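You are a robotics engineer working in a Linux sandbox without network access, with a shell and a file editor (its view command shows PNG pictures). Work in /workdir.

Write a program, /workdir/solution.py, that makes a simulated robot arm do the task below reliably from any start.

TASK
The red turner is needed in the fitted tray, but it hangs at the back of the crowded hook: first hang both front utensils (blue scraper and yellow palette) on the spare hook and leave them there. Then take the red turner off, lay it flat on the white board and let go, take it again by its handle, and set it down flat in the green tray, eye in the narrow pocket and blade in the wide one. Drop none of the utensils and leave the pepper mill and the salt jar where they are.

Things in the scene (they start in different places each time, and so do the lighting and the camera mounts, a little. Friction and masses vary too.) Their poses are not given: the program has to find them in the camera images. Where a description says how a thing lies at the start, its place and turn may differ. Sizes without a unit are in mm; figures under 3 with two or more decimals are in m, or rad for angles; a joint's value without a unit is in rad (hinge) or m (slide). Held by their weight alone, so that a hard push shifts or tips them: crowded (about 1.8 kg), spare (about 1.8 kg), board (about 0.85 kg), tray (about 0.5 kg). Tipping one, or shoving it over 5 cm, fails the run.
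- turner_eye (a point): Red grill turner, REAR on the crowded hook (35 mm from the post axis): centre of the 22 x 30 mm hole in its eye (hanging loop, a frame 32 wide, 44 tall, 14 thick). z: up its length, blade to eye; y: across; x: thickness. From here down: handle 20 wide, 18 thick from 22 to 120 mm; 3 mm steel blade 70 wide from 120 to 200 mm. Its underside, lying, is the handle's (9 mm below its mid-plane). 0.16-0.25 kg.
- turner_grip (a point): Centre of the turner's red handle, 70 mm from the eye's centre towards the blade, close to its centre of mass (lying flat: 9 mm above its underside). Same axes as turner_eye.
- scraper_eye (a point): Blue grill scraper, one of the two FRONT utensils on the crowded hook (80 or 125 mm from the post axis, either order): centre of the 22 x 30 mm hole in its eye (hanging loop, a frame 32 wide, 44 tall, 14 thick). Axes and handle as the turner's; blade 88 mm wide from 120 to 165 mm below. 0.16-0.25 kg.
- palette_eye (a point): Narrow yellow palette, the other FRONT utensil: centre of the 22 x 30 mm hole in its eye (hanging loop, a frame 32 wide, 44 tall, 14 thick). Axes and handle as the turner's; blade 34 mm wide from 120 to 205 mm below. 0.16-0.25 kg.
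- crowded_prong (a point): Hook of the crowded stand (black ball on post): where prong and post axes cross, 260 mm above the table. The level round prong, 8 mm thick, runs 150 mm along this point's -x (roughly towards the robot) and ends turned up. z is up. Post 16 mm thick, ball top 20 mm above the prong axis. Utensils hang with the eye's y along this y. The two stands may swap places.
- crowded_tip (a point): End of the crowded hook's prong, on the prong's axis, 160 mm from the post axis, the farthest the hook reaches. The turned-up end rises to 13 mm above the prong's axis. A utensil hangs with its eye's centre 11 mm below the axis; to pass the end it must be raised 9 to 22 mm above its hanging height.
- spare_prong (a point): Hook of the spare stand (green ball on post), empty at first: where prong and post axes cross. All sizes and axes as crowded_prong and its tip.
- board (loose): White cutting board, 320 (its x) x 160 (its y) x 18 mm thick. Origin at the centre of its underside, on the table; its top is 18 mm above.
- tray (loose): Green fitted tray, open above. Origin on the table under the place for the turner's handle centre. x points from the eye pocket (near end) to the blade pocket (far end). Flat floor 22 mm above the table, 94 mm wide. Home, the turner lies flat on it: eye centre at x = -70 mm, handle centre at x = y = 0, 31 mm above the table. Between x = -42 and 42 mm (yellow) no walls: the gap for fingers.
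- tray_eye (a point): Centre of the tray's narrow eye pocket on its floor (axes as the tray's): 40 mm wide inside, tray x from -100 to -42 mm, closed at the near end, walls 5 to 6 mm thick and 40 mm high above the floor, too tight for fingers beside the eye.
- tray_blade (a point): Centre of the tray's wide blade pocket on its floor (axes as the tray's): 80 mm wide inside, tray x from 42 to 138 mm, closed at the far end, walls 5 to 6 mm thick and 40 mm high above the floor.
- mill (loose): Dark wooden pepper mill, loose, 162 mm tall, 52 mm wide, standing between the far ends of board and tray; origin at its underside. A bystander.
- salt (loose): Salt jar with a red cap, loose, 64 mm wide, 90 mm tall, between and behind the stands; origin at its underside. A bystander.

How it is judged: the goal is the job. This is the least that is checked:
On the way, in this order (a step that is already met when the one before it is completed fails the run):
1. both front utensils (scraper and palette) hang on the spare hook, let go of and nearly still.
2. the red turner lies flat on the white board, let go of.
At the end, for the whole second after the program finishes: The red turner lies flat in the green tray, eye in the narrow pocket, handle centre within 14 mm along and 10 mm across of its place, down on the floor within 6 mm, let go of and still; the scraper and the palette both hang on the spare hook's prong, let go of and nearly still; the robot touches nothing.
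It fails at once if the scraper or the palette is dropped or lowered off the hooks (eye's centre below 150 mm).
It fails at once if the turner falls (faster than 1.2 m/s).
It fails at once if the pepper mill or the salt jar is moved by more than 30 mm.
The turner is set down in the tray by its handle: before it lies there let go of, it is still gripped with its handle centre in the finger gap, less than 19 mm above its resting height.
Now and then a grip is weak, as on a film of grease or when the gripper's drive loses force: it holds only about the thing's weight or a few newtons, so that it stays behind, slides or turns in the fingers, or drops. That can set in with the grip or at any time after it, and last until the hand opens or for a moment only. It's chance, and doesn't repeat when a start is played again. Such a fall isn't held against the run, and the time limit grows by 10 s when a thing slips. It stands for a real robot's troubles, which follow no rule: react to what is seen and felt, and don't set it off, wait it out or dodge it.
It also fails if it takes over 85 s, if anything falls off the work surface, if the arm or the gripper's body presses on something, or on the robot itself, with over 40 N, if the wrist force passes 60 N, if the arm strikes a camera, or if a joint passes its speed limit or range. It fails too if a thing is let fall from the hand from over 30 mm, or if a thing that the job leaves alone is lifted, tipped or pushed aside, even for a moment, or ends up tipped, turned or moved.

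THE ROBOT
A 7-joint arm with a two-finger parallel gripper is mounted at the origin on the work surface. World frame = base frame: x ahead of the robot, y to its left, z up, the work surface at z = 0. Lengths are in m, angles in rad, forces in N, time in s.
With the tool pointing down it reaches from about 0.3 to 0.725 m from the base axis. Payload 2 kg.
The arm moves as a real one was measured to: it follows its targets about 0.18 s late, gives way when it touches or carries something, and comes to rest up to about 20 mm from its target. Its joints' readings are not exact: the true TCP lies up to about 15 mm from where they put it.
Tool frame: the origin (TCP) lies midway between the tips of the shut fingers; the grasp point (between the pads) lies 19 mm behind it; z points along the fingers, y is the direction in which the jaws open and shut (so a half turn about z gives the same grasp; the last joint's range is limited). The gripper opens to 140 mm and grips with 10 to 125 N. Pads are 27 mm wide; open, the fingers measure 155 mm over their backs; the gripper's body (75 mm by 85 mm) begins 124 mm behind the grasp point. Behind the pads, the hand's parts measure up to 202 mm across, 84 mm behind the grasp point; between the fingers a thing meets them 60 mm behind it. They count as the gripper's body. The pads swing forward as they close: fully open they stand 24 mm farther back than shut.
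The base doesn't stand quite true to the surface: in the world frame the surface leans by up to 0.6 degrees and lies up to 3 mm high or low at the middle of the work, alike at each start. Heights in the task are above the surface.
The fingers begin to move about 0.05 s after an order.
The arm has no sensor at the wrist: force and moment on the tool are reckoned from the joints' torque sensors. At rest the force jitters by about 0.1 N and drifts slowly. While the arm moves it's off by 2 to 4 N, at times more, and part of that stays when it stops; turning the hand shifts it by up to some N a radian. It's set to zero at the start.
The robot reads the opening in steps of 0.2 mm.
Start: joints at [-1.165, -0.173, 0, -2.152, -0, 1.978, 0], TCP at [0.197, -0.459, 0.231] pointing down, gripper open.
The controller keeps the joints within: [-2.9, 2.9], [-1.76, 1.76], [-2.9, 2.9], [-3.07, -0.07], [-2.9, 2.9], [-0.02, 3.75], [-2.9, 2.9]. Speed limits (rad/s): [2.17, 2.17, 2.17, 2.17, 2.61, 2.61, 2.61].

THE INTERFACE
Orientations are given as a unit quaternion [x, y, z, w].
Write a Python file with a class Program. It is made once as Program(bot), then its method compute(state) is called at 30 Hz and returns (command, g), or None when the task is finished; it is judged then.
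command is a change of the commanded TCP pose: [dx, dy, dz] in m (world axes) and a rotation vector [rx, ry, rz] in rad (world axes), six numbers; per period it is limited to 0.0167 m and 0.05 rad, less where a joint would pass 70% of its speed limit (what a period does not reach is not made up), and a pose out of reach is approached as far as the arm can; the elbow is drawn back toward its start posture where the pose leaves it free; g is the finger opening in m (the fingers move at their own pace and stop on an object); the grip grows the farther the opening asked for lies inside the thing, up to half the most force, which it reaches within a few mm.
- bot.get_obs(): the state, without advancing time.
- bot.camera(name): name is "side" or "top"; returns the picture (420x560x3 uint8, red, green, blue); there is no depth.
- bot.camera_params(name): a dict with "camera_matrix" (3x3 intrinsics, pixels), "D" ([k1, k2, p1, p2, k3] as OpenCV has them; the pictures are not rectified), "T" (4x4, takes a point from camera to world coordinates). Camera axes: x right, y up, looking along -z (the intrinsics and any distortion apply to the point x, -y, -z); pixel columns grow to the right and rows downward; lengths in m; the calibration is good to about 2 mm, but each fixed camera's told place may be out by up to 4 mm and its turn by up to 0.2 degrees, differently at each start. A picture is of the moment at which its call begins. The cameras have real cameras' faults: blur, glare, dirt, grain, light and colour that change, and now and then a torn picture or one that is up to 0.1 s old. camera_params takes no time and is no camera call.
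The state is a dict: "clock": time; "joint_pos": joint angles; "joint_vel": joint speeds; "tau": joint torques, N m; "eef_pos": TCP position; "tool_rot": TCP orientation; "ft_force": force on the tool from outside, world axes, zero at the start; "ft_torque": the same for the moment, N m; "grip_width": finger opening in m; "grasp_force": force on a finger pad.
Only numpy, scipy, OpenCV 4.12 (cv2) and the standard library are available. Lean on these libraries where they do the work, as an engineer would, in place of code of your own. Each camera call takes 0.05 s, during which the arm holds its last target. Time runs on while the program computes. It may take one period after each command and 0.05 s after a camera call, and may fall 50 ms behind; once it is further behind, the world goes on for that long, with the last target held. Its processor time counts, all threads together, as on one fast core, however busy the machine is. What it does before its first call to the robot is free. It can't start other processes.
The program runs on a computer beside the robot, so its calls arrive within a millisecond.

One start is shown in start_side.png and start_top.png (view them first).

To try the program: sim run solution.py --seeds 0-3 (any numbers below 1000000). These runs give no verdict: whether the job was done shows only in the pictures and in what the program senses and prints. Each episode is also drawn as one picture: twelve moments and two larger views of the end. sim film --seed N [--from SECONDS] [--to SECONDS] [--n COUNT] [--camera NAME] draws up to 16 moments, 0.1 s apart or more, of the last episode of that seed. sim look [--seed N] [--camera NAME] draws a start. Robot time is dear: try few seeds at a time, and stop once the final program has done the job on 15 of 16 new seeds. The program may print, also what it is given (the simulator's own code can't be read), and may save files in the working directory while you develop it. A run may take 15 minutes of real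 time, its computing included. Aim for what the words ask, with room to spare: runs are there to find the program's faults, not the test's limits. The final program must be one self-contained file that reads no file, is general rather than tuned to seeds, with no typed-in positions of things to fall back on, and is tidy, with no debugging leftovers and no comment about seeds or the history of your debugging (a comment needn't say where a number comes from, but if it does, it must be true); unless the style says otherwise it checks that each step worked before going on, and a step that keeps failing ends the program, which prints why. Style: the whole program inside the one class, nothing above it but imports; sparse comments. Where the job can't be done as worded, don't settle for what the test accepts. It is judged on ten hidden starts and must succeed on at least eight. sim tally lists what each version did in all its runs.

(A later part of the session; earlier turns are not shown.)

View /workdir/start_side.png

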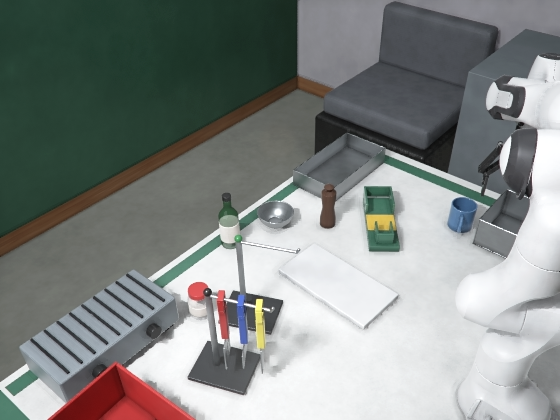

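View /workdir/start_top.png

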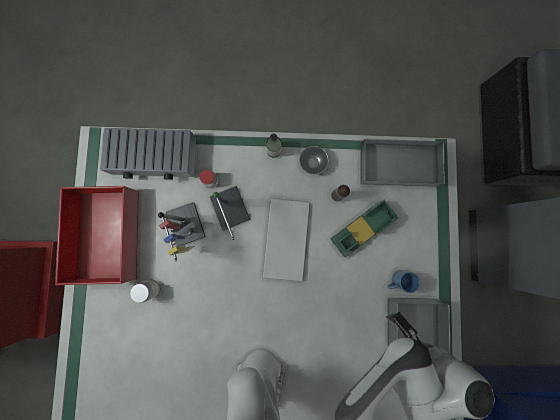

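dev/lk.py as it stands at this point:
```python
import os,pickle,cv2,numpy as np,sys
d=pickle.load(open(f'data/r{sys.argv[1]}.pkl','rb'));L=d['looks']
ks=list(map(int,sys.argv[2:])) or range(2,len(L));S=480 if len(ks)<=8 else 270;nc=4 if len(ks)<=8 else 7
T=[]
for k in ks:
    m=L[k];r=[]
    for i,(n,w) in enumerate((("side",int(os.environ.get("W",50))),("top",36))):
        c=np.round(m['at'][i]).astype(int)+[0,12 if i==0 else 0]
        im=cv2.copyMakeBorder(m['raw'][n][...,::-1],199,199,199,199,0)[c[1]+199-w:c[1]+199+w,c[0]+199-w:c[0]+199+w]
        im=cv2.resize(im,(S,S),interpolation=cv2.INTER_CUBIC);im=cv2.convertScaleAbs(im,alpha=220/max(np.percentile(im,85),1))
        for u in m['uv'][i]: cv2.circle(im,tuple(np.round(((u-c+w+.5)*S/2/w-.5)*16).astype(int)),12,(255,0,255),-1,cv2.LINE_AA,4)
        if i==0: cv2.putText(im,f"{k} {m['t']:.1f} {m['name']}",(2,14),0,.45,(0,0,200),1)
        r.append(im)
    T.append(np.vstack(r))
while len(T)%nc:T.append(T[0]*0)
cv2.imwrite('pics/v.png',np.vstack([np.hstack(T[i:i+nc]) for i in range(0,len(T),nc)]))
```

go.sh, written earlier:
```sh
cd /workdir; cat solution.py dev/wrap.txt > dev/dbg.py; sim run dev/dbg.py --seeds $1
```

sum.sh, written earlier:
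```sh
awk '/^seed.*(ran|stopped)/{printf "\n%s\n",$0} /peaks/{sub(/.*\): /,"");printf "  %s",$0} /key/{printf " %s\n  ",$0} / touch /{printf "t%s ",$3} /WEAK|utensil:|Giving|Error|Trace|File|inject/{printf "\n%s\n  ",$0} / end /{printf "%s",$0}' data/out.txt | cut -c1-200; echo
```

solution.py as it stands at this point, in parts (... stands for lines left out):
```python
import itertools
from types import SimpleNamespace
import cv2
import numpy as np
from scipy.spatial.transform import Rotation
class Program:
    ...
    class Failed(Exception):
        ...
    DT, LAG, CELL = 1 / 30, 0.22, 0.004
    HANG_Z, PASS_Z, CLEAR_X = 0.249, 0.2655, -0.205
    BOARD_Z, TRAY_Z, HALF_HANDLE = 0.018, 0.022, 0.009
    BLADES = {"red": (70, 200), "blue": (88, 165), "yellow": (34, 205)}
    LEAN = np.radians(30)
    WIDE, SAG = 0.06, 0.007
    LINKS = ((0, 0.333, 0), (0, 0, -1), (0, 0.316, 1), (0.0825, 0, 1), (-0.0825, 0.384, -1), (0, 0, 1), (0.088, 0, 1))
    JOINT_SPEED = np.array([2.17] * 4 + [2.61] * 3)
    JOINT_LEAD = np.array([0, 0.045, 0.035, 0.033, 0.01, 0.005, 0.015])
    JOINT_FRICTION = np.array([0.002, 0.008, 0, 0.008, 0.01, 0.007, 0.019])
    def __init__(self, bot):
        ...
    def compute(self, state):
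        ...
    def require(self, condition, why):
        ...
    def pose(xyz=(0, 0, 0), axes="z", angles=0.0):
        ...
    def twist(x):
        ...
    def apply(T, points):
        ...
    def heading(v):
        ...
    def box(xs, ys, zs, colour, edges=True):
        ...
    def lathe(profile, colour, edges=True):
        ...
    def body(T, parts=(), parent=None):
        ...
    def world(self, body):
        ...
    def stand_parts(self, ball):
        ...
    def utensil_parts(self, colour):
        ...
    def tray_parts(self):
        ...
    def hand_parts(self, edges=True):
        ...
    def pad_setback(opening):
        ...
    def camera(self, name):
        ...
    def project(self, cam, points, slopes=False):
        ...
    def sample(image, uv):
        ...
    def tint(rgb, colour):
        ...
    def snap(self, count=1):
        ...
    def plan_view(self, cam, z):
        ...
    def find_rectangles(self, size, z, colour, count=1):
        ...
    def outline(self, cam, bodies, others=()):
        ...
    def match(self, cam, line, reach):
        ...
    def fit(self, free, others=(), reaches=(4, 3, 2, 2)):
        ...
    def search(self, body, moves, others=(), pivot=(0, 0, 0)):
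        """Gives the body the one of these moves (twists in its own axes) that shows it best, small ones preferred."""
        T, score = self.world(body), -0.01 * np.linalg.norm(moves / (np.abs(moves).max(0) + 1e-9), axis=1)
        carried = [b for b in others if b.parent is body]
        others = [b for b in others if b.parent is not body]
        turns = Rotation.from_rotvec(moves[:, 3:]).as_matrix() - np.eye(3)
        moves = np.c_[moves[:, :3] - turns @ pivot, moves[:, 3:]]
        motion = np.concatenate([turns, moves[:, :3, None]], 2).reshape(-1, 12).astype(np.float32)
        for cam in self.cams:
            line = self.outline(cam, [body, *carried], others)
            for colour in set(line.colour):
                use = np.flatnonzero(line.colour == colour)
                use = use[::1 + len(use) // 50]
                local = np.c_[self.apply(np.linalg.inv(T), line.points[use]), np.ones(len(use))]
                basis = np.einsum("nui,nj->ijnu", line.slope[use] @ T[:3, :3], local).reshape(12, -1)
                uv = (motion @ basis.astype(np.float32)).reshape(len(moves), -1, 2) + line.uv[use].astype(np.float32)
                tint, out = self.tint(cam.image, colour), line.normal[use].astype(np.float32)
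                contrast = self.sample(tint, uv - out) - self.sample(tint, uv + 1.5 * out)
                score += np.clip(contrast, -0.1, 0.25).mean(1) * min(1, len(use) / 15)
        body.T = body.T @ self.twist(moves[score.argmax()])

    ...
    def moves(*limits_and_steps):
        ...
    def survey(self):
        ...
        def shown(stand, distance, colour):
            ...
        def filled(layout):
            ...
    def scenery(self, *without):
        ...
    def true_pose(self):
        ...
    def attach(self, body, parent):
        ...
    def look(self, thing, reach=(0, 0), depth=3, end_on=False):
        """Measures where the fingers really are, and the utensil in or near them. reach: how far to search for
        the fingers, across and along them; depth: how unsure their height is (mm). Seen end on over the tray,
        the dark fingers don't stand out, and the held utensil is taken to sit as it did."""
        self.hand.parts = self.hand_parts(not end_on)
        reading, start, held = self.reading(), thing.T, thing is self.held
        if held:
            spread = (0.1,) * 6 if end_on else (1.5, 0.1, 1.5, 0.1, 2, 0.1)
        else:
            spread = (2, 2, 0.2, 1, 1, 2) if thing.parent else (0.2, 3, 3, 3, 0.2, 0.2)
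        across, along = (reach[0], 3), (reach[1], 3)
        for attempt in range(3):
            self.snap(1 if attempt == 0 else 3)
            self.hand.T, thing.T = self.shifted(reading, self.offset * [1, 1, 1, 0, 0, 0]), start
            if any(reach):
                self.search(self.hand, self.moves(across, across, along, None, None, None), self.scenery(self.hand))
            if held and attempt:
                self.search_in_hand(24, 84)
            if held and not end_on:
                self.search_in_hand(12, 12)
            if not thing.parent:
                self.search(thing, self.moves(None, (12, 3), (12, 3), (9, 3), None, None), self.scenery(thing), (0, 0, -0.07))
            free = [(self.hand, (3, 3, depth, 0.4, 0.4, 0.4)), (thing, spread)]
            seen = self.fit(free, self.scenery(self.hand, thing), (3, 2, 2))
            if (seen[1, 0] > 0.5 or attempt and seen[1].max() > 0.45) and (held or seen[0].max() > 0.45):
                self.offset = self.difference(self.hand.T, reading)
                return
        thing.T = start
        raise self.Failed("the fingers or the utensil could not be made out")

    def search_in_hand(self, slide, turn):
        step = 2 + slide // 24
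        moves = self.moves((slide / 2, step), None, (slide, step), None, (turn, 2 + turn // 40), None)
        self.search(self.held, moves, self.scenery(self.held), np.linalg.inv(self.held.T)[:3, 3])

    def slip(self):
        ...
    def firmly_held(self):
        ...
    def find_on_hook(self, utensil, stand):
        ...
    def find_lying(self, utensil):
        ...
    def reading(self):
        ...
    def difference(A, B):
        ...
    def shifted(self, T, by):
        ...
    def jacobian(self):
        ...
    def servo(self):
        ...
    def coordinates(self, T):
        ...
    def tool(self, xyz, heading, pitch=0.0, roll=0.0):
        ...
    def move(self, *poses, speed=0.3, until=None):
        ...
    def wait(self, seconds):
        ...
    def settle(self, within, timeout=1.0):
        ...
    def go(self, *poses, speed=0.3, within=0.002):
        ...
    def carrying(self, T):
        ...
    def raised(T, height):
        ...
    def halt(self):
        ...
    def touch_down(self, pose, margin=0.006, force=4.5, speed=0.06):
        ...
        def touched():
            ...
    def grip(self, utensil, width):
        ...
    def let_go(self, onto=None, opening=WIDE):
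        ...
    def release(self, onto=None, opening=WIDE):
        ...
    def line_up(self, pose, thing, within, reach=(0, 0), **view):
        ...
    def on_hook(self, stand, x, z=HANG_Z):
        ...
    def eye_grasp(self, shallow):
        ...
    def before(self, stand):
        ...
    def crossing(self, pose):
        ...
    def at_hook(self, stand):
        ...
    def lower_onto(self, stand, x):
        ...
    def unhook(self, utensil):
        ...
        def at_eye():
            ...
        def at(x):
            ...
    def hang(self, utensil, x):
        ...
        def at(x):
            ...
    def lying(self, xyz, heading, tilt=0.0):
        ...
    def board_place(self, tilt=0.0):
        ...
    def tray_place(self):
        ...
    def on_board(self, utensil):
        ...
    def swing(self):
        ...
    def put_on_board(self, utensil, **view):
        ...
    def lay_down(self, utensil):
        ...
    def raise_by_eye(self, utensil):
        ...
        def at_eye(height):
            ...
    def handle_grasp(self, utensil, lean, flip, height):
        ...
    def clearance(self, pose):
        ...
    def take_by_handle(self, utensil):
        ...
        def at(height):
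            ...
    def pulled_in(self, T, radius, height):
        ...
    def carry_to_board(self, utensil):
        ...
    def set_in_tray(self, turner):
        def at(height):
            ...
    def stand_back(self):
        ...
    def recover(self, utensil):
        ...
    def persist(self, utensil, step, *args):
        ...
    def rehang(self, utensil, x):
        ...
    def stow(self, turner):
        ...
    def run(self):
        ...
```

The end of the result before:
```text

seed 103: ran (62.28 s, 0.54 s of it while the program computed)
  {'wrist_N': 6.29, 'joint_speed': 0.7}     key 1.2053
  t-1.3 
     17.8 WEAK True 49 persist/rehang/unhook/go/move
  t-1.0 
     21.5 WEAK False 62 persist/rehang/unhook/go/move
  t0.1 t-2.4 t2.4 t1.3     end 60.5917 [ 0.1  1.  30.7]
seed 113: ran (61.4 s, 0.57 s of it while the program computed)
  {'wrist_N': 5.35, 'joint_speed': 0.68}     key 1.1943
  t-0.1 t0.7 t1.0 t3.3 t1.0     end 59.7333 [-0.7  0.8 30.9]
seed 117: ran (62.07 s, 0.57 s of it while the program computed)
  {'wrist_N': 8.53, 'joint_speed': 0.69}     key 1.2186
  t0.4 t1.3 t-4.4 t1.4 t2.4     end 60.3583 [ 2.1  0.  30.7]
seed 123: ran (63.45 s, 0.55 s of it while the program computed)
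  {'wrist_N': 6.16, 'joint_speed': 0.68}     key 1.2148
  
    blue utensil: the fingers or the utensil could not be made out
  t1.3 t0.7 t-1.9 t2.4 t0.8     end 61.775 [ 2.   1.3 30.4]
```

```bash
cd /workdir && sed -n '/seed 123/,$p' data/out.txt | head -50; sed -n '/seed 103/,/seed 113/p' data/out.txt
```

```text
seed 123: ran (63.45 s, 0.55 s of it while the program computed)
  peaks (forces smoothed over 0.04 s; joint_speed as a share of its limit): {'wrist_N': 6.16, 'joint_speed': 0.68}
  printed:
    key 1.2148
      0.0 #0 survey<run<compute [90 81 80 90 62 67  0  0  0  0] 
      0.0 #1 survey<run<compute [94 94 84 94 59 70  0  0  0  0 69 91 64 93 80 93] 
      3.9 #2 look<unhook<rehang [92 84 62 90] off [ 4.6  0.2 -5. ] [ 0.1 -0.   0.2] blue [-126.8    1.1  248.9] [13.4 -0.1 -0.9]
      6.0 #3 look<line_up<unhook [73 78 57 80] off [ 2.5 -2.1 -5.8] [-0.1 -0.1  0.2] blue [-126.8    0.5  248.9] [13.  -0.1 -1. ]
      7.2 #4 look<line_up<unhook [81 69 57 80] off [ 2.2 -1.1 -5. ] [-0.1 -0.1  0.2] blue [-126.5    0.5  248.9] [13.6  0.1 -1. ]
      8.9 #5 look<unhook<rehang [68 80 37 77] off [ 2.  -1.3 -5.7] [-0.2 -0.1  0.4] blue [  5.3   0.  -15.2] [  -0.   -30.2 -180. ]
      8.9 #6 look<unhook<rehang [71 77 26 27] off [ 1.7 -2.6 -6.9] [-0.2 -0.   0.2] blue [ -3.6   0.  -14.1] [  -0.   -15.8 -180. ]
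      8.9 #7 look<unhook<rehang [68 73 19 26] off [ 1.5 -2.5 -7.1] [-0.1  0.   0.2] blue [ -3.7   0.  -19.6] [  -0.   -14.8 -180. ]
    blue utensil: the fingers or the utensil could not be made out
     13.3 #8 look<line_up<hang [69 75 69 50] off [ 1.8  2.8 -6.1] [0.  0.  0.2] blue [  4.9   0.  -18. ] [ -0.  -30.9 180. ]
     14.2 #9 look<line_up<hang [68 75 62 60] off [ 2.   3.1 -6.2] [0.1 0.1 0.2] blue [  5.  -0. -18.] [ -0.  -30.8 180. ]
     16.7 touch 1.3
     18.1 #10 find_on_hook<hang<rehang [82 69]  blue [-70.7  -0.9 249.6] [10.2  0.3 -0.6]
     21.1 #11 look<line_up<unhook [83 67 51 80] off [ 2.3 -1.9 -6.4] [ 0.  -0.1 -0. ] yellow [-81.6   0.6 249. ] [14.9  0.  -1. ]
     22.8 #12 look<unhook<rehang [66 79 40 82] off [ 1.4 -1.2 -6.3] [-0.1 -0.   0.4] yellow [  3.4  -0.  -17.3] [  -0.   -30.4 -180. ]
     22.8 #13 look<unhook<rehang [65 79 42 78] off [ 1.9 -1.6 -5.8] [-0.1 -0.   0.4] yellow [  3.7  -0.  -17.5] [  -0.   -30.4 -180. ]
     26.5 #14 look<line_up<hang [76 75 53 58] off [ 2.1  3.1 -6.3] [0.  0.1 0.1] yellow [  4.4  -0.  -17.9] [ -0.  -30.4 180. ]
     28.7 touch 0.7
     29.9 #15 find_on_hook<hang<rehang [57 84]  yellow [-117.9   -0.7  248.8] [ 7.8 -0.3 -0.6]
     33.2 #16 look<line_up<unhook [52 57 61 86] off [ 3.3 -2.4 -7. ] [-0.  0. -0.] red [-32.2   0.1 249. ] [14.9  0.1 -0.6]
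     35.3 #17 look<unhook<stow [59 79 50 85] off [ 2.6 -1.2 -7.2] [0.1 0.  0.4] red [  0.1   0.  -15.7] [ -0.  -30.2 180. ]
     35.3 #18 look<unhook<stow [57 79 50 82] off [ 2.3 -0.8 -7. ] [0.2 0.1 0.3] red [  0.1  -0.  -16.5] [ -0.  -30.3 180. ]
     42.7 #19 look<put_on_board<lay_down [75 44 87 84] off [ 8.3  1.9 -4.5] [ 0.   0.  -0.2] red [  0.8  -0.  -15.9] [ -0.  -29.9 180. ]
     44.0 touch -1.9
     49.0 touch 2.4
     50.2 #20 look<line_up<take_by_handle [85  0 70  0] off [ 3.9  4.1 -7. ] [-0.  -0.   0.1] red [ 478.3 -157.2   27. ] [ 0.  -0.1]
     51.3 #21 look<line_up<take_by_handle [78  0 71  0] off [ 3.7  5.1 -7. ] [0.  0.  0.1] red [ 477.9 -157.5   27. ] [ 0.  -0.1]
     52.7 #22 look<set_in_tray<stow [73  0 91  4] off [ 3.4  4.6 -7. ] [0.  0.  0.1] red [  3.3   0.  -69.6] [ 0.  -0.9]
     55.4 #23 look<set_in_tray<stow [ 0  0 86  8] off [ 4.5  5.1 -7.1] [-0.1 -0.1  0.2] red [  3.3   0.  -69.7] [ 0.  -0.9]
     56.8 #24 look<set_in_tray<stow [ 0  0 77  5] off [ 3.7  8.  -7.2] [-0.   0.   0.3] red [  3.3   0.  -69.7] [ 0.  -0.9]
     60.2 touch 0.8
     61.8 #25 stow<persist<run [86 81]  red [ 465.  -319.6   30.9] [0.  0.4]
    end 61.775 [ 2.   1.3 30.4]
seed 103 drawn, picture: /workdir/pics/film_89_103.png
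seed 113 drawn, picture: /workdir/pics/film_89_113.png
seed 117 drawn, picture: /workdir/pics/film_89_117.png
seed 123 drawn, picture: /workdir/pics/film_89_123.png
4 run
seed 103: ran (62.28 s, 0.54 s of it while the program computed)
  peaks (forces smoothed over 0.04 s; joint_speed as a share of its limit): {'wrist_N': 6.29, 'joint_speed': 0.7}
  printed:
    key 1.2053
      0.0 #0 survey<run<compute [83 94 95 90 86 87  0  0  0  0] 
      0.0 #1 survey<run<compute [96 96 96 96 87 88  0  0  0  0 85 85 97 91 91 78] 
      4.2 #2 look<unhook<rehang [93 84 87 85] off [ 0.9  6.7 -6.1] [0.  0.  0.2] yellow [-129.1   -0.3  249. ] [15.3 -0.5  0.3]
      5.6 #3 look<line_up<unhook [67 67 87 72] off [ 0.7  5.8 -5.9] [ 0. -0.  0.] yellow [-128.5   -0.   249. ] [15.9 -0.2  0.1]
      6.8 #4 look<unhook<rehang [ 0 62 70 62] off [ 0.2  6.3 -5.6] [-0.4 -0.3  0.2] yellow [  3.9   0.  -16.9] [  -0.   -30.3 -180. ]
     10.0 #5 look<line_up<hang [85 79 92 55] off [ 2.2  8.4 -6.3] [-0.3 -0.2  0.2] yellow [  4.5   0.  -16. ] [  -0.1  -30.  -179.9]
     10.5 #6 look<line_up<hang [89 80 86 52] off [ 2.5  8.5 -7.2] [-0.2 -0.1  0.1] yellow [  4.8   0.  -17.1] [  -0.1  -30.1 -179.9]
     13.3 touch -1.3
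     14.7 #7 find_on_hook<hang<rehang [93 80]  yellow [-69.4  -0.7 249.4] [6.  0.4 1.1]
     17.3 #8 look<line_up<unhook [71 62 91 84] off [ 0.7  5.6 -6.2] [-0.  0.  0.] blue [-77.4  -0.5 249. ] [15.4  0.1 -0. ]
     17.8 WEAK True 49 persist/rehang/unhook/go/move
     19.0 #9 look<unhook<rehang [ 0 40 94 83] off [ 0.2  6.1 -5.8] [-0.4 -0.4  0. ] blue [  0.9   0.  -16.6] [  -0.   -31.5 -180. ]
     20.0 touch -1.0
     21.0 #10 look<line_up<unhook [62 70 82 74] off [-0.3  6.1 -5.9] [ 0. -0.  0.] blue [-126.5   -0.9  248. ] [ 1.   0.1 -0.3]
     21.5 WEAK False 62 persist/rehang/unhook/go/move
     22.5 #11 look<unhook<rehang [25 62 95 80] off [-0.2  5.6 -4.2] [-0.3 -0.3 -0.1] blue [  5.2   0.  -14.4] [  -0.   -30.4 -180. ]
     25.7 #12 look<line_up<hang [83 80 89 83] off [ 1.7  8.5 -6.6] [-0.1 -0.1  0.1] blue [  6.4   0.  -17.5] [  -0.   -29.7 -180. ]
     26.4 #13 look<line_up<hang [83 80 90 78] off [ 1.8  8.7 -6.7] [-0.1 -0.   0. ] blue [  6.3   0.  -17.8] [  -0.   -29.9 -180. ]
     28.5 touch 0.1
     29.7 #14 find_on_hook<hang<rehang [97 86]  blue [-118.    -0.9  249.3] [ 0.2 -0.3  1.2]
     32.4 #15 look<line_up<unhook [85 43 94 65] off [-0.2  7.3 -4. ] [-0.   0.   0.1] red [-35.6   0.9 249. ] [11.9  0.1 -1.3]
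     34.5 #16 look<unhook<stow [25 57 82 71] off [-0.1  6.  -4.2] [-0.3 -0.3  0.4] red [ -0.5   0.  -14.8] [  -0.   -30.1 -180. ]
     41.4 #17 look<put_on_board<lay_down [88 79 88 89] off [ 6.4  6.2 -4.4] [0.1 0.  0.4] red [  0.3   0.  -17. ] [  -0.1  -30.3 -179.9]
     42.7 touch -2.4
     47.8 touch 2.4
     49.0 #18 look<line_up<take_by_handle [81  0 95  0] off [ 1.5  8.9 -6.9] [-0.  -0.   0.1] red [ 407.1 -148.6   27. ] [ 0. -0.]
     49.7 #19 look<line_up<take_by_handle [78  0 95  0] off [ 2.2  8.7 -6.9] [ 0.  0. -0.] red [ 407.1 -148.6   27. ] [0.1 0. ]
     51.1 #20 look<set_in_tray<stow [83  0 92  0] off [ 3.3  9.4 -6.9] [-0.1  0.1  0.2] red [  1.9   0.  -70.6] [ 0.  -0.1]
     53.8 #21 look<set_in_tray<stow [ 0  0 88  0] off [ 6.4  6.5 -6.9] [0.2 0.1 0.2] red [  1.9   0.  -70.6] [ 0.  -0.2]
     55.3 #22 look<set_in_tray<stow [ 0  0 88  0] off [ 5.5  8.1 -6.9] [0.  0.1 0.4] red [  1.9   0.1 -70.6] [ 0.  -0.2]
     58.8 touch 1.3
     60.6 #23 stow<persist<run [85 92]  red [ 492.6 -329.3   31. ] [0.  0.2]
    end 60.5917 [ 0.1  1.  30.7]
seed 113: ran (61.4 s, 0.57 s of it while the program computed)
seed 103 drawn, picture: /workdir/pics/film_89_103.png
seed 113 drawn, picture: /workdir/pics/film_89_113.png
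```

```bash
cd /workdir && python3 dev/lk.py 1.2148 5 6 12
```

View /workdir/pics/v.png

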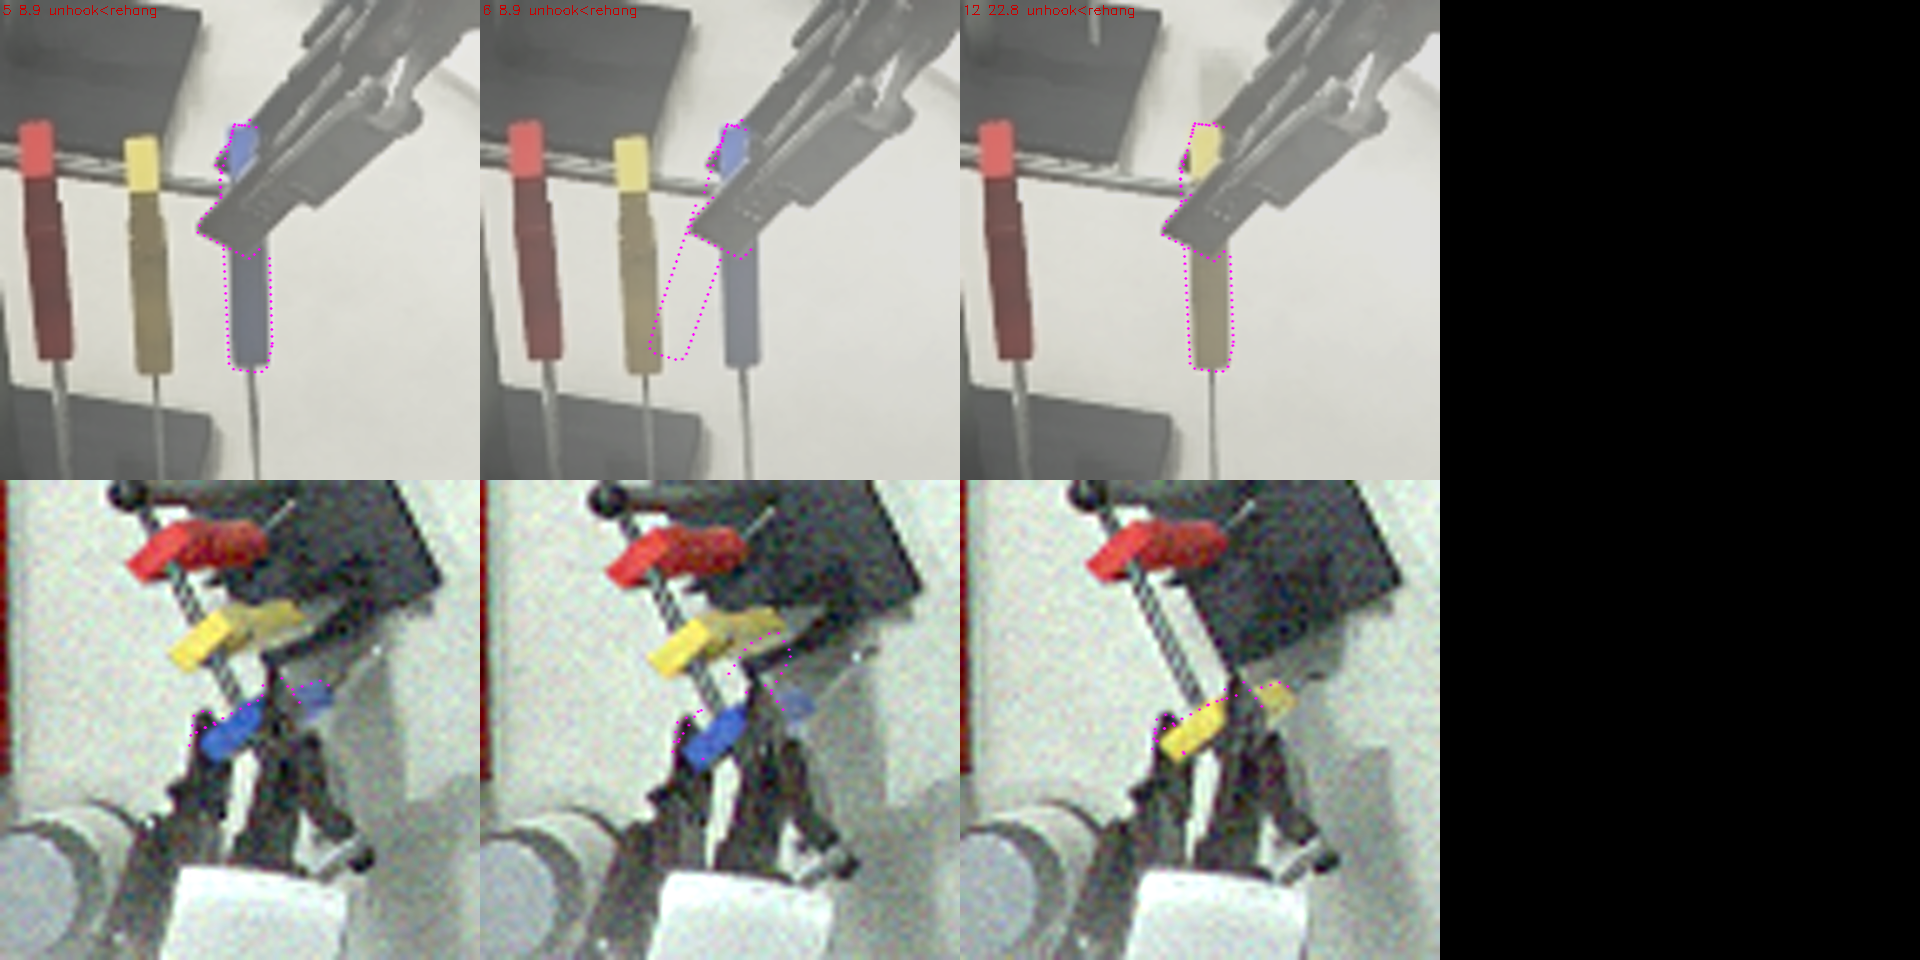

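```bash
cd /workdir && python3 - <<'E'
s=open('solution.py').read()
s=s.replace("""tint, out = self.tint(cam.image, colour), line.normal[use].astype(np.float32)""","""tint, out = np.maximum(self.tint(cam.image, colour), 0), line.normal[use].astype(np.float32)""")
old=s[s.index("        across, along = (reach[0], 3), (reach[1], 3)\n"):s.index("    def search_in_hand")]
new='''        across, along, fits = (reach[0], 3), (reach[1], 3), []
        for attempt in range(3):
            self.snap(1 if attempt == 0 else 3)
            self.hand.T, thing.T = self.shifted(reading, self.offset * [1, 1, 1, 0, 0, 0]), start
            if any(reach):
                self.search(self.hand, self.moves(across, across, along, None, None, None), self.scenery(self.hand))
            if held and attempt:
                self.search_in_hand(24, 84)
            if held and not end_on:
                self.search_in_hand(12, 12)
            if not thing.parent:
                self.search(thing, self.moves(None, (12, 3), (12, 3), (9, 3), None, None), self.scenery(thing), (0, 0, -0.07))
            free = [(self.hand, (3, 3, depth, 0.4, 0.4, 0.4)), (thing, spread)]
            fits.append((self.fit(free, self.scenery(self.hand, thing), (3, 2, 2)), self.hand.T, thing.T))
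            seen, self.hand.T, thing.T = max(fits, key=lambda f: f[0][1].sum() + f[0][0].sum() * (not held))
            if (seen[1, 0] > 0.5 or attempt and seen[1].max() > 0.45) and (held or seen[0].max() > 0.45):
                self.offset = self.difference(self.hand.T, reading)
                return
        thing.T = start
        raise self.Failed("the fingers or the utensil could not be made out")

'''
s=s.replace(old,new)
open('solution.py','w').write(s)
E
bash dev/go.sh 123,133,135,137 > data/out.txt 2>&1; bash dev/sum.sh
```

```text

seed 123: stopped at 70.33 s: the arm or the gripper's body pressed on something with over 40 N (70.33 s, 0.46 s of it while the program computed)
  {'wrist_N': 45.7, 'joint_speed': 0.68}     key 1.2148
  t1.3 t1.0 t-0.2 t4.0 
     51.3 WEAK True 28 persist/stow/set_in_tray/go/move
  
    red utensil: the utensil has left the fingers
  tNone 
    red utensil: the fingers did not close on the utensil
  
seed 133: ran (58.92 s, 0.55 s of it while the program computed)
  {'wrist_N': 5.28, 'joint_speed': 0.69}     key 1.1927
  t-0.1 t-0.4 t-3.0 t2.4 t0.5     end 57.2333 [-0.5 -0.  30.6]
seed 135: ran (60.23 s, 0.53 s of it while the program computed)
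  {'wrist_N': 6.95, 'joint_speed': 0.69}     key 1.2093
  t-0.5 t-0.2 t-4.0 t1.5 t1.3     end 58.5583 [ 0.4  1.3 30.8]
seed 137: ran (61.73 s, 0.53 s of it while the program computed)
  {'wrist_N': 5.99, 'joint_speed': 0.71}     key 1.2102
  t-1.5 t-1.2 t0.2 t2.4 
     51.0 WEAK True 29 persist/stow/set_in_tray/go/move
  
     51.1 WEAK False 68 persist/stow/set_in_tray/go/move
  t5.5     end 60.0667 [ 1.3 -1.2 30.8]
```

```bash
cd /workdir && sed -n '/seed 123: st/,/seed 133/p' data/out.txt | tail -32; sed -n '/seed 137: r/,$p' data/out.txt | tail -18; sim film --seed 123 --from 50.5 --to 70.3 --n 16
```

```text
     16.3 touch 1.3
     17.8 #10 find_on_hook<hang<rehang [80 82]  blue [-68.6  -1.4 249.4] [11.8  0.2  0.3]
     20.7 #11 look<line_up<unhook [83 67 50 82] off [ 2.4 -2.  -6. ] [ 0.  -0.1 -0. ] yellow [-81.7   0.6 249. ] [15.3 -0.  -1.1]
     22.4 #12 look<unhook<rehang [67 77 32 86] off [ 1.4 -1.  -6.3] [-0.1 -0.1  0.4] yellow [  3.4  -0.  -17. ] [  -0.   -29.9 -180. ]
     22.4 #13 look<unhook<rehang [65 79 38 88] off [ 1.8 -1.6 -5.6] [-0.1 -0.1  0.4] yellow [  3.3  -0.  -17. ] [  -0.   -30.1 -180. ]
     26.1 #14 look<line_up<hang [76 75 50 77] off [ 2.1  3.3 -6.1] [ 0.  -0.   0.2] yellow [  4.1  -0.  -17.7] [  -0.   -30.3 -180. ]
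     26.1 #15 look<line_up<hang [77 75 53 64] off [ 2.5  3.  -6. ] [-0.   0.1  0.2] yellow [  4.6  -0.  -18.9] [  -0.  -30. -180.]
     28.6 touch 1.0
     29.8 #16 find_on_hook<hang<rehang [58 84]  yellow [-117.4   -0.8  248.9] [ 7.4 -0.6 -0. ]
     33.1 #17 look<line_up<unhook [52 57 61 86] off [ 3.4 -2.5 -7.2] [-0.  0. -0.] red [-32.2   0.1 249. ] [15.   0.1 -0.6]
     35.2 #18 look<unhook<stow [57 78 48 89] off [ 2.5 -1.4 -7.2] [0.1 0.  0.3] red [ -0.1  -0.  -16. ] [ -0.  -30.2 180. ]
     35.2 #19 look<unhook<stow [59 75 50 82] off [ 2.2 -0.9 -7. ] [0.1 0.1 0.3] red [  0.   -0.  -16.8] [ -0.  -30.2 180. ]
     42.6 #20 look<put_on_board<lay_down [77 55 86 78] off [ 7.9  3.6 -2.9] [ 0.1  0.  -0.2] red [  0.6  -0.  -16.1] [ -0. -30. 180.]
     43.8 touch -0.2
     48.6 touch 4.0
     49.6 #21 look<line_up<take_by_handle [86  0 74  0] off [ 3.7  4.4 -7. ] [-0.  -0.   0.1] red [ 478.2 -157.3   27. ] [-0. -0.]
     50.7 #22 look<line_up<take_by_handle [73  0 78  0] off [ 3.2  5.2 -7. ] [-0.  -0.   0.2] red [ 478.5 -159.5   27. ] [ 0.  -0.1]
     51.3 WEAK True 28 persist/stow/set_in_tray/go/move
    red utensil: the utensil has left the fingers
     54.1 #23 find_on_hook<<genexpr><recover [0 4]  red [-90.9   0.  249. ] [0.4 0.2 0.4]
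     54.1 #24 find_on_hook<<genexpr><recover [ 4 55]  red [-116.8   -1.6  249.1] [ 4.2 -0.3 -1.2]
     59.4 touch None
     61.2 #25 look<line_up<take_by_handle [88  4  4 69] off [13.8  8.6  0.7] [ 0.  -0.  -0.1] red [-117.3   -0.8  249. ] [ 5.6 -0.6 -1.7]
     61.2 #26 look<line_up<take_by_handle [88  1  2 70] off [13.8  8.9  0.9] [-0.  -0.  -0.1] red [-117.2   -1.1  249.1] [ 5.7 -0.6 -1.7]
     62.3 #27 look<line_up<take_by_handle [88  5  2 70] off [13.4  8.8 -0.4] [-0.  -0.  -0.1] red [-116.9   -0.7  249. ] [ 5.7 -0.3 -1.6]
     62.3 #28 look<line_up<take_by_handle [88  1  3 58] off [13.5  8.6 -0.2] [-0.  -0.  -0.1] red [-117.    -1.2  249.1] [ 6.2 -0.6 -1.7]
     63.6 #29 look<line_up<take_by_handle [88  2  4 62] off [14.1  8.7  0.1] [-0.  -0.  -0.1] red [-116.7   -1.3  249.1] [ 6.3 -0.3 -1.8]
     63.6 #30 look<line_up<take_by_handle [88  3  4 65] off [14.1  8.7  0.3] [-0.  -0.  -0.1] red [-116.9   -1.6  249.1] [ 6.  -0.4 -1.9]
    red utensil: the fingers did not close on the utensil
     67.8 #31 find_on_hook<<genexpr><recover [0 4]  red [-104.2    0.   249. ] [ 0.2  2.  -0. ]
     67.8 #32 find_on_hook<<genexpr><recover [21 70]  red [-117.5   -1.6  249. ] [5.7 0.  0.1]
seed 133: ran (58.92 s, 0.55 s of it while the program computed)
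     35.1 #15 look<unhook<stow [77 40 86 64] off [ 4.9  2.  -8.2] [-0.1  0.   0.1] red [  0.6   0.  -15.3] [  -0.   -30.7 -180. ]
     41.8 #16 look<put_on_board<lay_down [83 89 84 89] off [ 8.5  1.8 -5.4] [-0.1  0.   0. ] red [  3.5   0.  -15.4] [  -0.   -29.6 -180. ]
     43.1 touch 0.2
     48.2 touch 2.4
     48.8 #17 look<line_up<take_by_handle [86  0 83  0] off [ 6.   3.9 -8. ] [-0.  -0.   0.2] red [ 541.2 -224.9   27. ] [-0. -0.]
     50.0 #18 look<set_in_tray<stow [83  0 91  0] off [ 5.6  4.1 -8. ] [ 0.1 -0.  -0. ] red [  4.7   0.  -68.6] [ 0.  -0.6]
     51.0 WEAK True 29 persist/stow/set_in_tray/go/move
     51.1 WEAK False 68 persist/stow/set_in_tray/go/move
     53.2 #19 look<set_in_tray<stow [ 0  0 72  2] off [10.4  4.8 -8. ] [0.1 0.1 0.3] red [  4.7   0.  -68.6] [ 0.  -0.6]
     54.5 #20 look<set_in_tray<stow [ 0  0 74  1] off [ 8.1  7.1 -8. ] [-0.   0.1  0.3] red [  4.7   0.1 -68.6] [ 0.  -0.6]
     57.8 touch 5.5
     60.1 #21 stow<persist<run [82 92]  red [ 494.8 -420.7   31. ] [0.  0.1]
    end 60.0667 [ 1.3 -1.2 30.8]
seed 123 drawn, picture: /workdir/pics/film_93_123.png
seed 133 drawn, picture: /workdir/pics/film_93_133.png
seed 135 drawn, picture: /workdir/pics/film_93_135.png
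seed 137 drawn, picture: /workdir/pics/film_93_137.png
4 run
picture: /workdir/pics/part_0_123.png
```

View /workdir/pics/part_0_123.png

```bash
cd /workdir && python3 dev/lk.py 1.2148 24 25 32; cat dev/lk.py; python3 - <<'E'
import pickle,numpy as np
d=pickle.load(open('/workdir/data/r1.2148.pkl','rb'))
for l in d['log']:
    st=l[0]
    if 50.6<st['clock']<52.2: print(round(st['clock'],2),np.round(st['eef_pos'],4),round(st['grip_width'],4),round(st['grasp_force'],1),np.round(st['ft_force'],1),l[4])
E
```

View /workdir/pics/v.png

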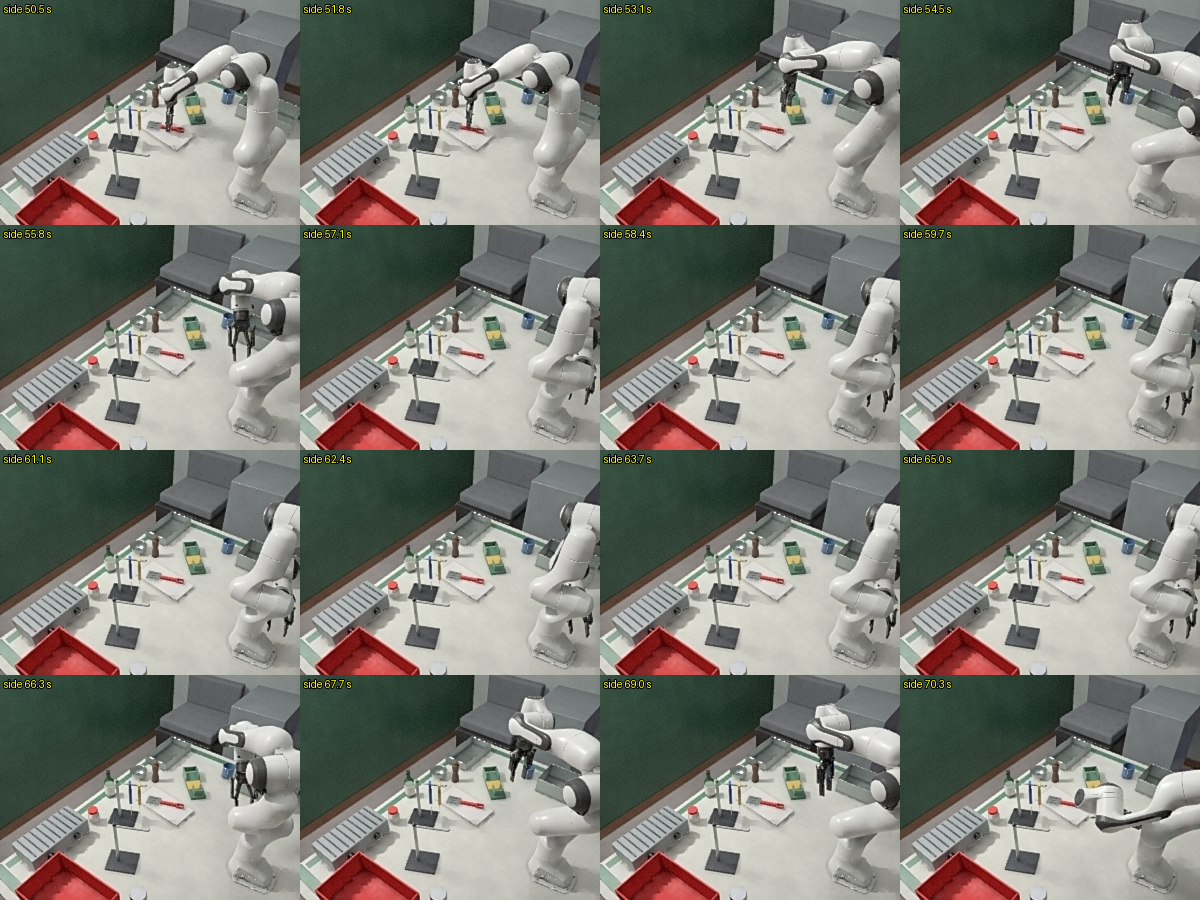

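```text
import os,pickle,cv2,numpy as np,sys
d=pickle.load(open(f'data/r{sys.argv[1]}.pkl','rb'));L=d['looks']
ks=list(map(int,sys.argv[2:])) or range(2,len(L));S=480 if len(ks)<=8 else 270;nc=4 if len(ks)<=8 else 7
T=[]
for k in ks:
    m=L[k];r=[]
    for i,(n,w) in enumerate((("side",int(os.environ.get("W",50))),("top",36))):
        c=np.round(m['at'][i]).astype(int)+[0,12 if i==0 else 0]
        im=cv2.copyMakeBorder(m['raw'][n][...,::-1],199,199,199,199,0)[c[1]+199-w:c[1]+199+w,c[0]+199-w:c[0]+199+w]
        im=cv2.resize(im,(S,S),interpolation=cv2.INTER_CUBIC);im=cv2.convertScaleAbs(im,alpha=220/max(np.percentile(im,85),1))
        for u in m['uv'][i]: cv2.circle(im,tuple(np.round(((u-c+w+.5)*S/2/w-.5)*16).astype(int)),12,(255,0,255),-1,cv2.LINE_AA,4)
        if i==0: cv2.putText(im,f"{k} {m['t']:.1f} {m['name']}",(2,14),0,.45,(0,0,200),1)
        r.append(im)
    T.append(np.vstack(r))
while len(T)%nc:T.append(T[0]*0)
cv2.imwrite('pics/v.png',np.vstack([np.hstack(T[i:i+nc]) for i in range(0,len(T),nc)]))
50.61 [ 0.5331 -0.1298  0.0277] 0.06 0.0 [-1.9 -2.6 -1.8] persist/stow/take_by_handle/line_up/go/move
50.64 [ 0.5335 -0.1317  0.0284] 0.06 0.0 [-1.7 -3.7 -1.2] persist/stow/take_by_handle/line_up/go/move
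50.67 [ 0.5342 -0.1333  0.0292] 0.06 0.0 [-1.4 -2.9 -1.5] persist/stow/take_by_handle/line_up/go/settle
50.71 [ 0.5351 -0.1346  0.03  ] 0.06 0.0 [-2.7 -3.2 -2.9] persist/stow/take_by_handle/line_up/go/settle
50.74 [ 0.5361 -0.1355  0.0307] 0.06 0.0 [-2.  -3.4 -2.9] persist/stow/take_by_handle/line_up/go/settle
50.77 [ 0.537  -0.1362  0.0312] 0.06 0.0 [-2.7 -3.9 -0.5] persist/stow/take_by_handle/line_up/go/settle
50.81 [ 0.5378 -0.1367  0.0315] 0.06 0.0 [-2.  -3.6 -1.6] persist/stow/take_by_handle/line_up/go/settle
50.84 [ 0.5383 -0.1372  0.0314] 0.06 0.0 [-0.7 -5.  -1.4] persist/stow/take_by_handle/line_up/go/settle
50.88 [ 0.5387 -0.1376  0.0311] 0.06 0.0 [ 0.1 -4.8 -1.9] persist/stow/take_by_handle/line_up/go/settle
50.91 [ 0.5389 -0.1378  0.0306] 0.06 0.0 [-0.9 -4.6 -0.6] persist/stow/take_by_handle/line_up/go/settle
50.94 [ 0.539  -0.1379  0.0299] 0.06 0.0 [-0.5 -4.7  0. ] persist/stow/take_by_handle/line_up/go/settle
50.98 [ 0.5388 -0.1377  0.0291] 0.06 0.0 [-1.8 -3.4  0.2] persist/stow/take_by_handle/line_up/go/settle
51.01 [ 0.5386 -0.1373  0.0285] 0.06 0.0 [-2.4 -3.8 -0.7] persist/stow/take_by_handle/line_up/go/settle
51.04 [ 0.5384 -0.1369  0.0281] 0.06 0.0 [-1.8 -3.7 -1. ] persist/stow/take_by_handle/line_up/go/settle
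51.08 [ 0.5384 -0.1366  0.028 ] 0.06 0.0 [-0.9 -3.8 -0.5] persist/stow/take_by_handle/line_up/go/settle
51.11 [ 0.5386 -0.1363  0.028 ] 0.06 0.0 [-1.1 -4.4 -0.7] persist/stow/take_by_handle/line_up/go/settle
51.14 [ 0.5389 -0.1362  0.0282] 0.06 0.0 [-1.8 -4.4 -1.1] persist/stow/take_by_handle/line_up/go/settle
51.17 [ 0.5393 -0.1362  0.0285] 0.06 0.0 [-1.3 -4.7 -1.1] persist/stow/take_by_handle/line_up/go/settle
51.21 [ 0.5396 -0.1364  0.0287] 0.06 0.0 [-1.2 -4.9 -1. ] persist/stow/take_by_handle/line_up/go/settle
51.24 [ 0.5398 -0.1366  0.0288] 0.06 0.0 [-0.5 -4.5 -1.8] persist/stow/take_by_handle/line_up/go/settle
51.27 [ 0.5398 -0.1368  0.0289] 0.06 0.0 [-0.8 -4.1 -1.4] persist/stow/take_by_handle/line_up/go/settle
51.31 [ 0.5398 -0.137   0.0289] 0.06 0.0 [-0.9 -3.5 -1.6] persist/stow/take_by_handle/line_up/go/settle
51.34 [ 0.5397 -0.1372  0.0289] 0.06 0.0 [-0.6 -3.4 -1.6] persist/stow/take_by_handle/grip
51.48 [ 0.5397 -0.1372  0.0289] 0.06 0.0 [-0.3 -3.5 -2.5] persist/stow/take_by_handle/grip
51.51 [ 0.5398 -0.1371  0.0289] 0.0576 0.0 [ 0.1 -3.9 -2.5] persist/stow/take_by_handle/grip
51.54 [ 0.5398 -0.1369  0.0289] 0.05 0.0 [-0.  -3.9 -2.6] persist/stow/take_by_handle/grip
51.58 [ 0.5398 -0.1368  0.0289] 0.0419 0.0 [-0.4 -3.9 -2.4] persist/stow/take_by_handle/grip
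51.61 [ 0.5398 -0.1367  0.0289] 0.0336 0.0 [-0.4 -4.  -2.1] persist/stow/take_by_handle/grip
51.64 [ 0.5397 -0.1364  0.0288] 0.0251 0.0 [-0.8 -3.4 -2.5] persist/stow/take_by_handle/grip
51.67 [ 0.5398 -0.1364  0.029 ] 0.0176 38.2 [-2.2 -2.4  2.8] persist/stow/take_by_handle/grip
51.71 [ 0.5405 -0.1367  0.0296] 0.0163 63.1 [ 1.3 -2.7 -4.4] persist/stow/take_by_handle/grip
51.74 [ 0.5405 -0.1369  0.0295] 0.0163 63.1 [ 0.8 -2.5 -4.4] persist/stow/take_by_handle/grip/wait
51.77 [ 0.5403 -0.137   0.0293] 0.0163 64.0 [-1.5 -0.8  2.9] persist/stow/take_by_handle/grip/wait
51.81 [ 0.5402 -0.1371  0.0293] 0.0163 63.6 [-0.3 -2.  -0.5] persist/stow/take_by_handle/grip/wait
51.84 [ 0.5402 -0.137   0.0293] 0.0163 63.5 [-0.5 -2.9 -0.9] persist/stow/set_in_tray/go/move
51.88 [ 0.5402 -0.137   0.0293] 0.0163 63.5 [-0.5 -2.7 -1.2] persist/stow/set_in_tray/go/move
51.91 [ 0.5403 -0.1371  0.0293] 0.0163 63.5 [-0.3 -2.7 -1.5] persist/stow/set_in_tray/go/move
51.94 [ 0.5403 -0.1371  0.0293] 0.0163 63.3 [ 0.1 -3.  -3.3] persist/stow/set_in_tray/go/move
51.98 [ 0.5401 -0.137   0.0294] 0.0163 63.1 [-0.1 -3.2 -4.2] persist/stow/set_in_tray/go/move
52.01 [ 0.5398 -0.1371  0.0296] 0.0163 63.1 [ 0.9 -3.4 -4.7] persist/stow/set_in_tray/go/move
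52.04 [ 0.5397 -0.1371  0.03  ] 0.0163 63.1 [ 0.4 -3.4 -4.3] persist/stow/set_in_tray/go/move
52.08 [ 0.5401 -0.1373  0.0307] 0.0163 63.1 [ 0.2 -4.3 -4.6] persist/stow/set_in_tray/go/move
52.11 [ 0.541  -0.1377  0.0319] 0.0163 63.1 [ 0.5 -4.  -5.5] persist/stow/set_in_tray/go/move
52.14 [ 0.5422 -0.138   0.0335] 0.0163 63.1 [-0.9 -2.3 -6.2] persist/stow/set_in_tray/go/move
52.17 [ 0.5433 -0.1384  0.0355] 0.0163 63.1 [-0.6 -3.8 -6.3] persist/stow/set_in_tray/go/move
Traceback (most recent call last):
  File "/workdir/dev/lk.py", line 6, in <module>
    m=L[k];r=[]
      ~^^^
IndexError: list index out of range
```

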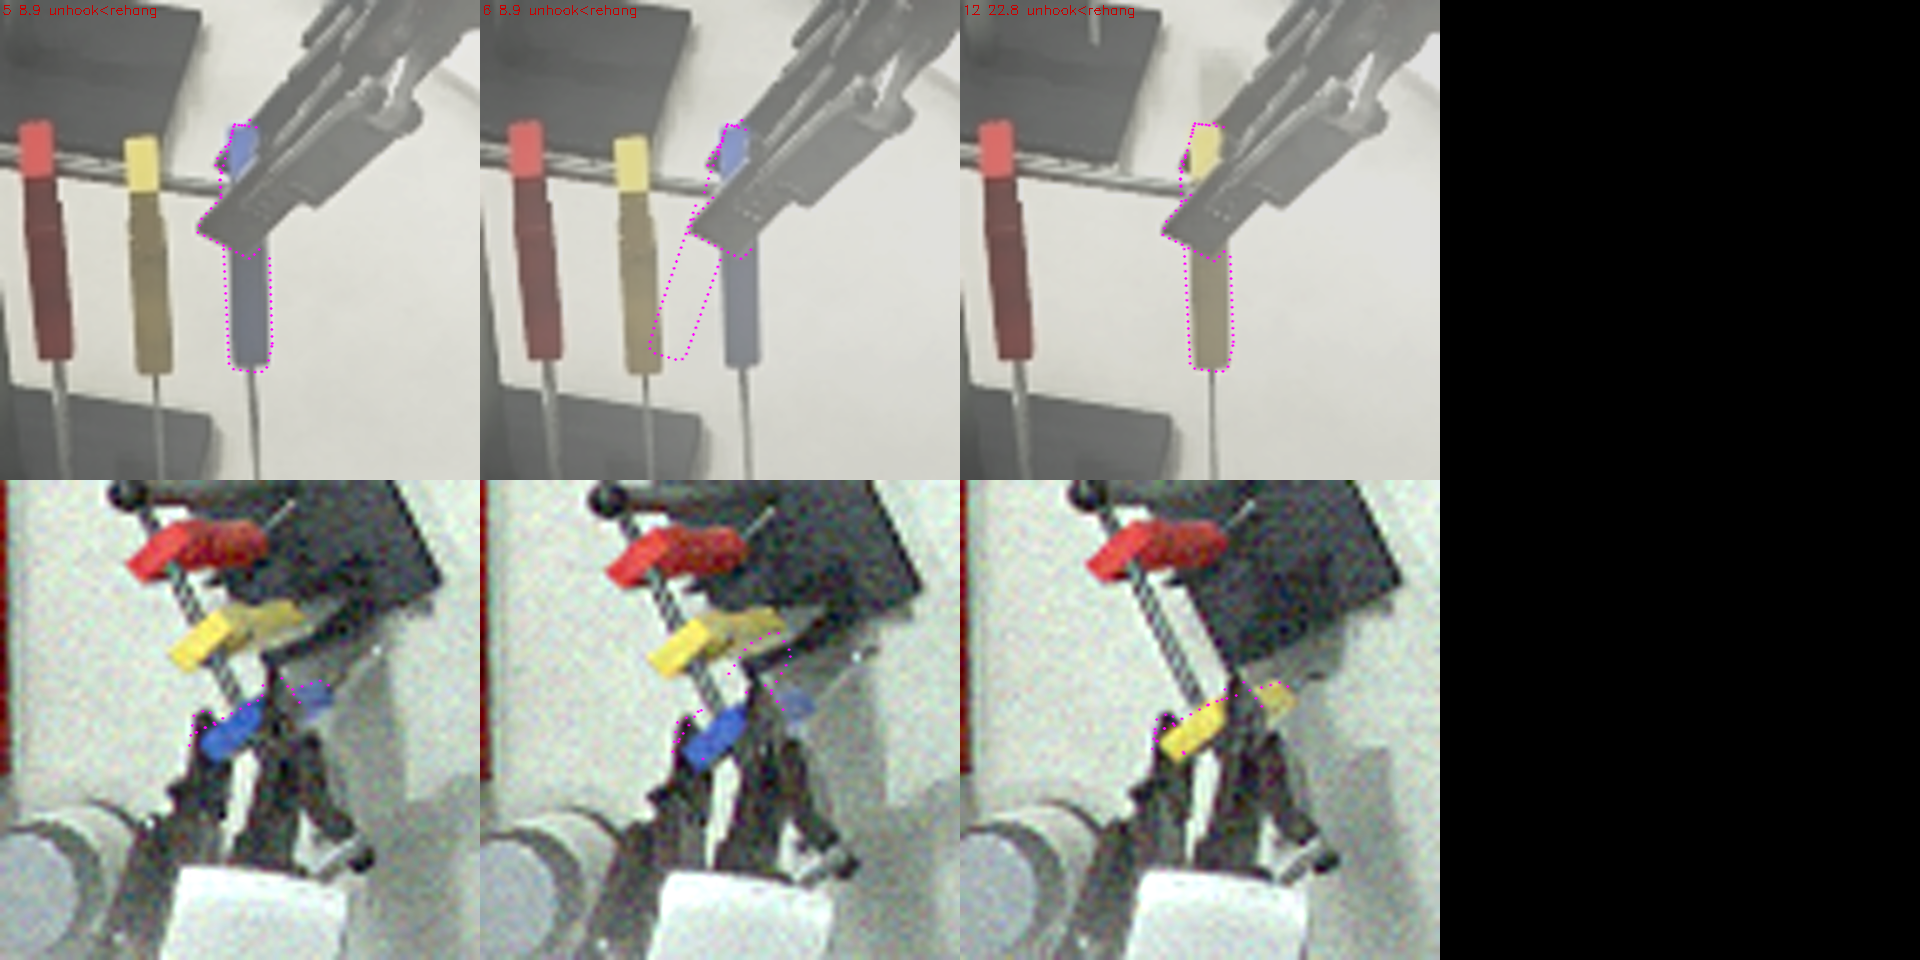

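```bash
cd /workdir && python3 - <<'E'
import pickle,glob,numpy as np
for f in sorted(glob.glob('data/r1*.pkl')):
    try: d=pickle.load(open(f,'rb'))
    except Exception as e: continue
    F=np.array([np.linalg.norm(l[0]['ft_force']) for l in d['log']]); i=F.argmax()
    print(f,round(F.max(),1),d['log'][i][4], round(np.minimum(F[1:],F[:-1]).max(),1))
E
```

```text
data/r1.1915.pkl 10.8 persist/stow/take_by_handle/grip 9.1
data/r1.1917.pkl 21.6 take_by_handle/grip 14.6
data/r1.1927.pkl 11.9 persist/stow/take_by_handle/touch_down/touch_down/move 8.8
data/r1.1935.pkl 11.0 persist/stow/take_by_handle/grip 9.4
data/r1.1943.pkl 15.2 persist/stow/take_by_handle/go/move 9.6
data/r1.1960.pkl 12.1 persist/stow/take_by_handle/grip 8.5
data/r1.2034.pkl 17.6 persist/stow/take_by_handle/grip 13.6
data/r1.2053.pkl 14.7 persist/stow/take_by_handle/grip 8.9
data/r1.2058.pkl 15.2 persist/stow/lay_down/go/settle 14.5
data/r1.2093.pkl 8.9 persist/stow/set_in_tray/go/move 8.8
data/r1.2095.pkl 9.5 persist/stow/take_by_handle/grip 6.6
data/r1.2102.pkl 14.7 persist/stow/take_by_handle/grip 6.7
data/r1.2103.pkl 20.2 persist/stow/take_by_handle/go/move 9.8
data/r1.2111.pkl 15.6 persist/stow/take_by_handle/grip 9.1
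data/r1.2148.pkl 9.6 persist/stow/take_by_handle/go/move 8.8
data/r1.2158.pkl 11.9 persist/stow/take_by_handle/go/move 6.5
data/r1.2186.pkl 24.2 persist/stow/take_by_handle/grip 10.8
data/r1.2203.pkl 10.3 persist/stow/take_by_handle/grip 9.8
data/r1.2204.pkl 10.7 persist/stow/take_by_handle/grip 10.0
data/r1.2213.pkl 13.4 persist/stow/take_by_handle/grip 11.7
data/r1.2225.pkl 13.9 persist/stow/take_by_handle/grip 9.2
data/r1.2246.pkl 13.6 persist/stow/take_by_handle/go/move 10.1
data/r1.2272.pkl 13.7 persist/stow/take_by_handle/grip 8.7
data/r1.2287.pkl 13.0 persist/stow/lay_down/go/settle 12.6
data/r1.2291.pkl 12.7 persist/stow/take_by_handle/grip/wait 6.7
data/r1.2320.pkl 15.2 persist/stow/take_by_handle/go/move 8.0
```

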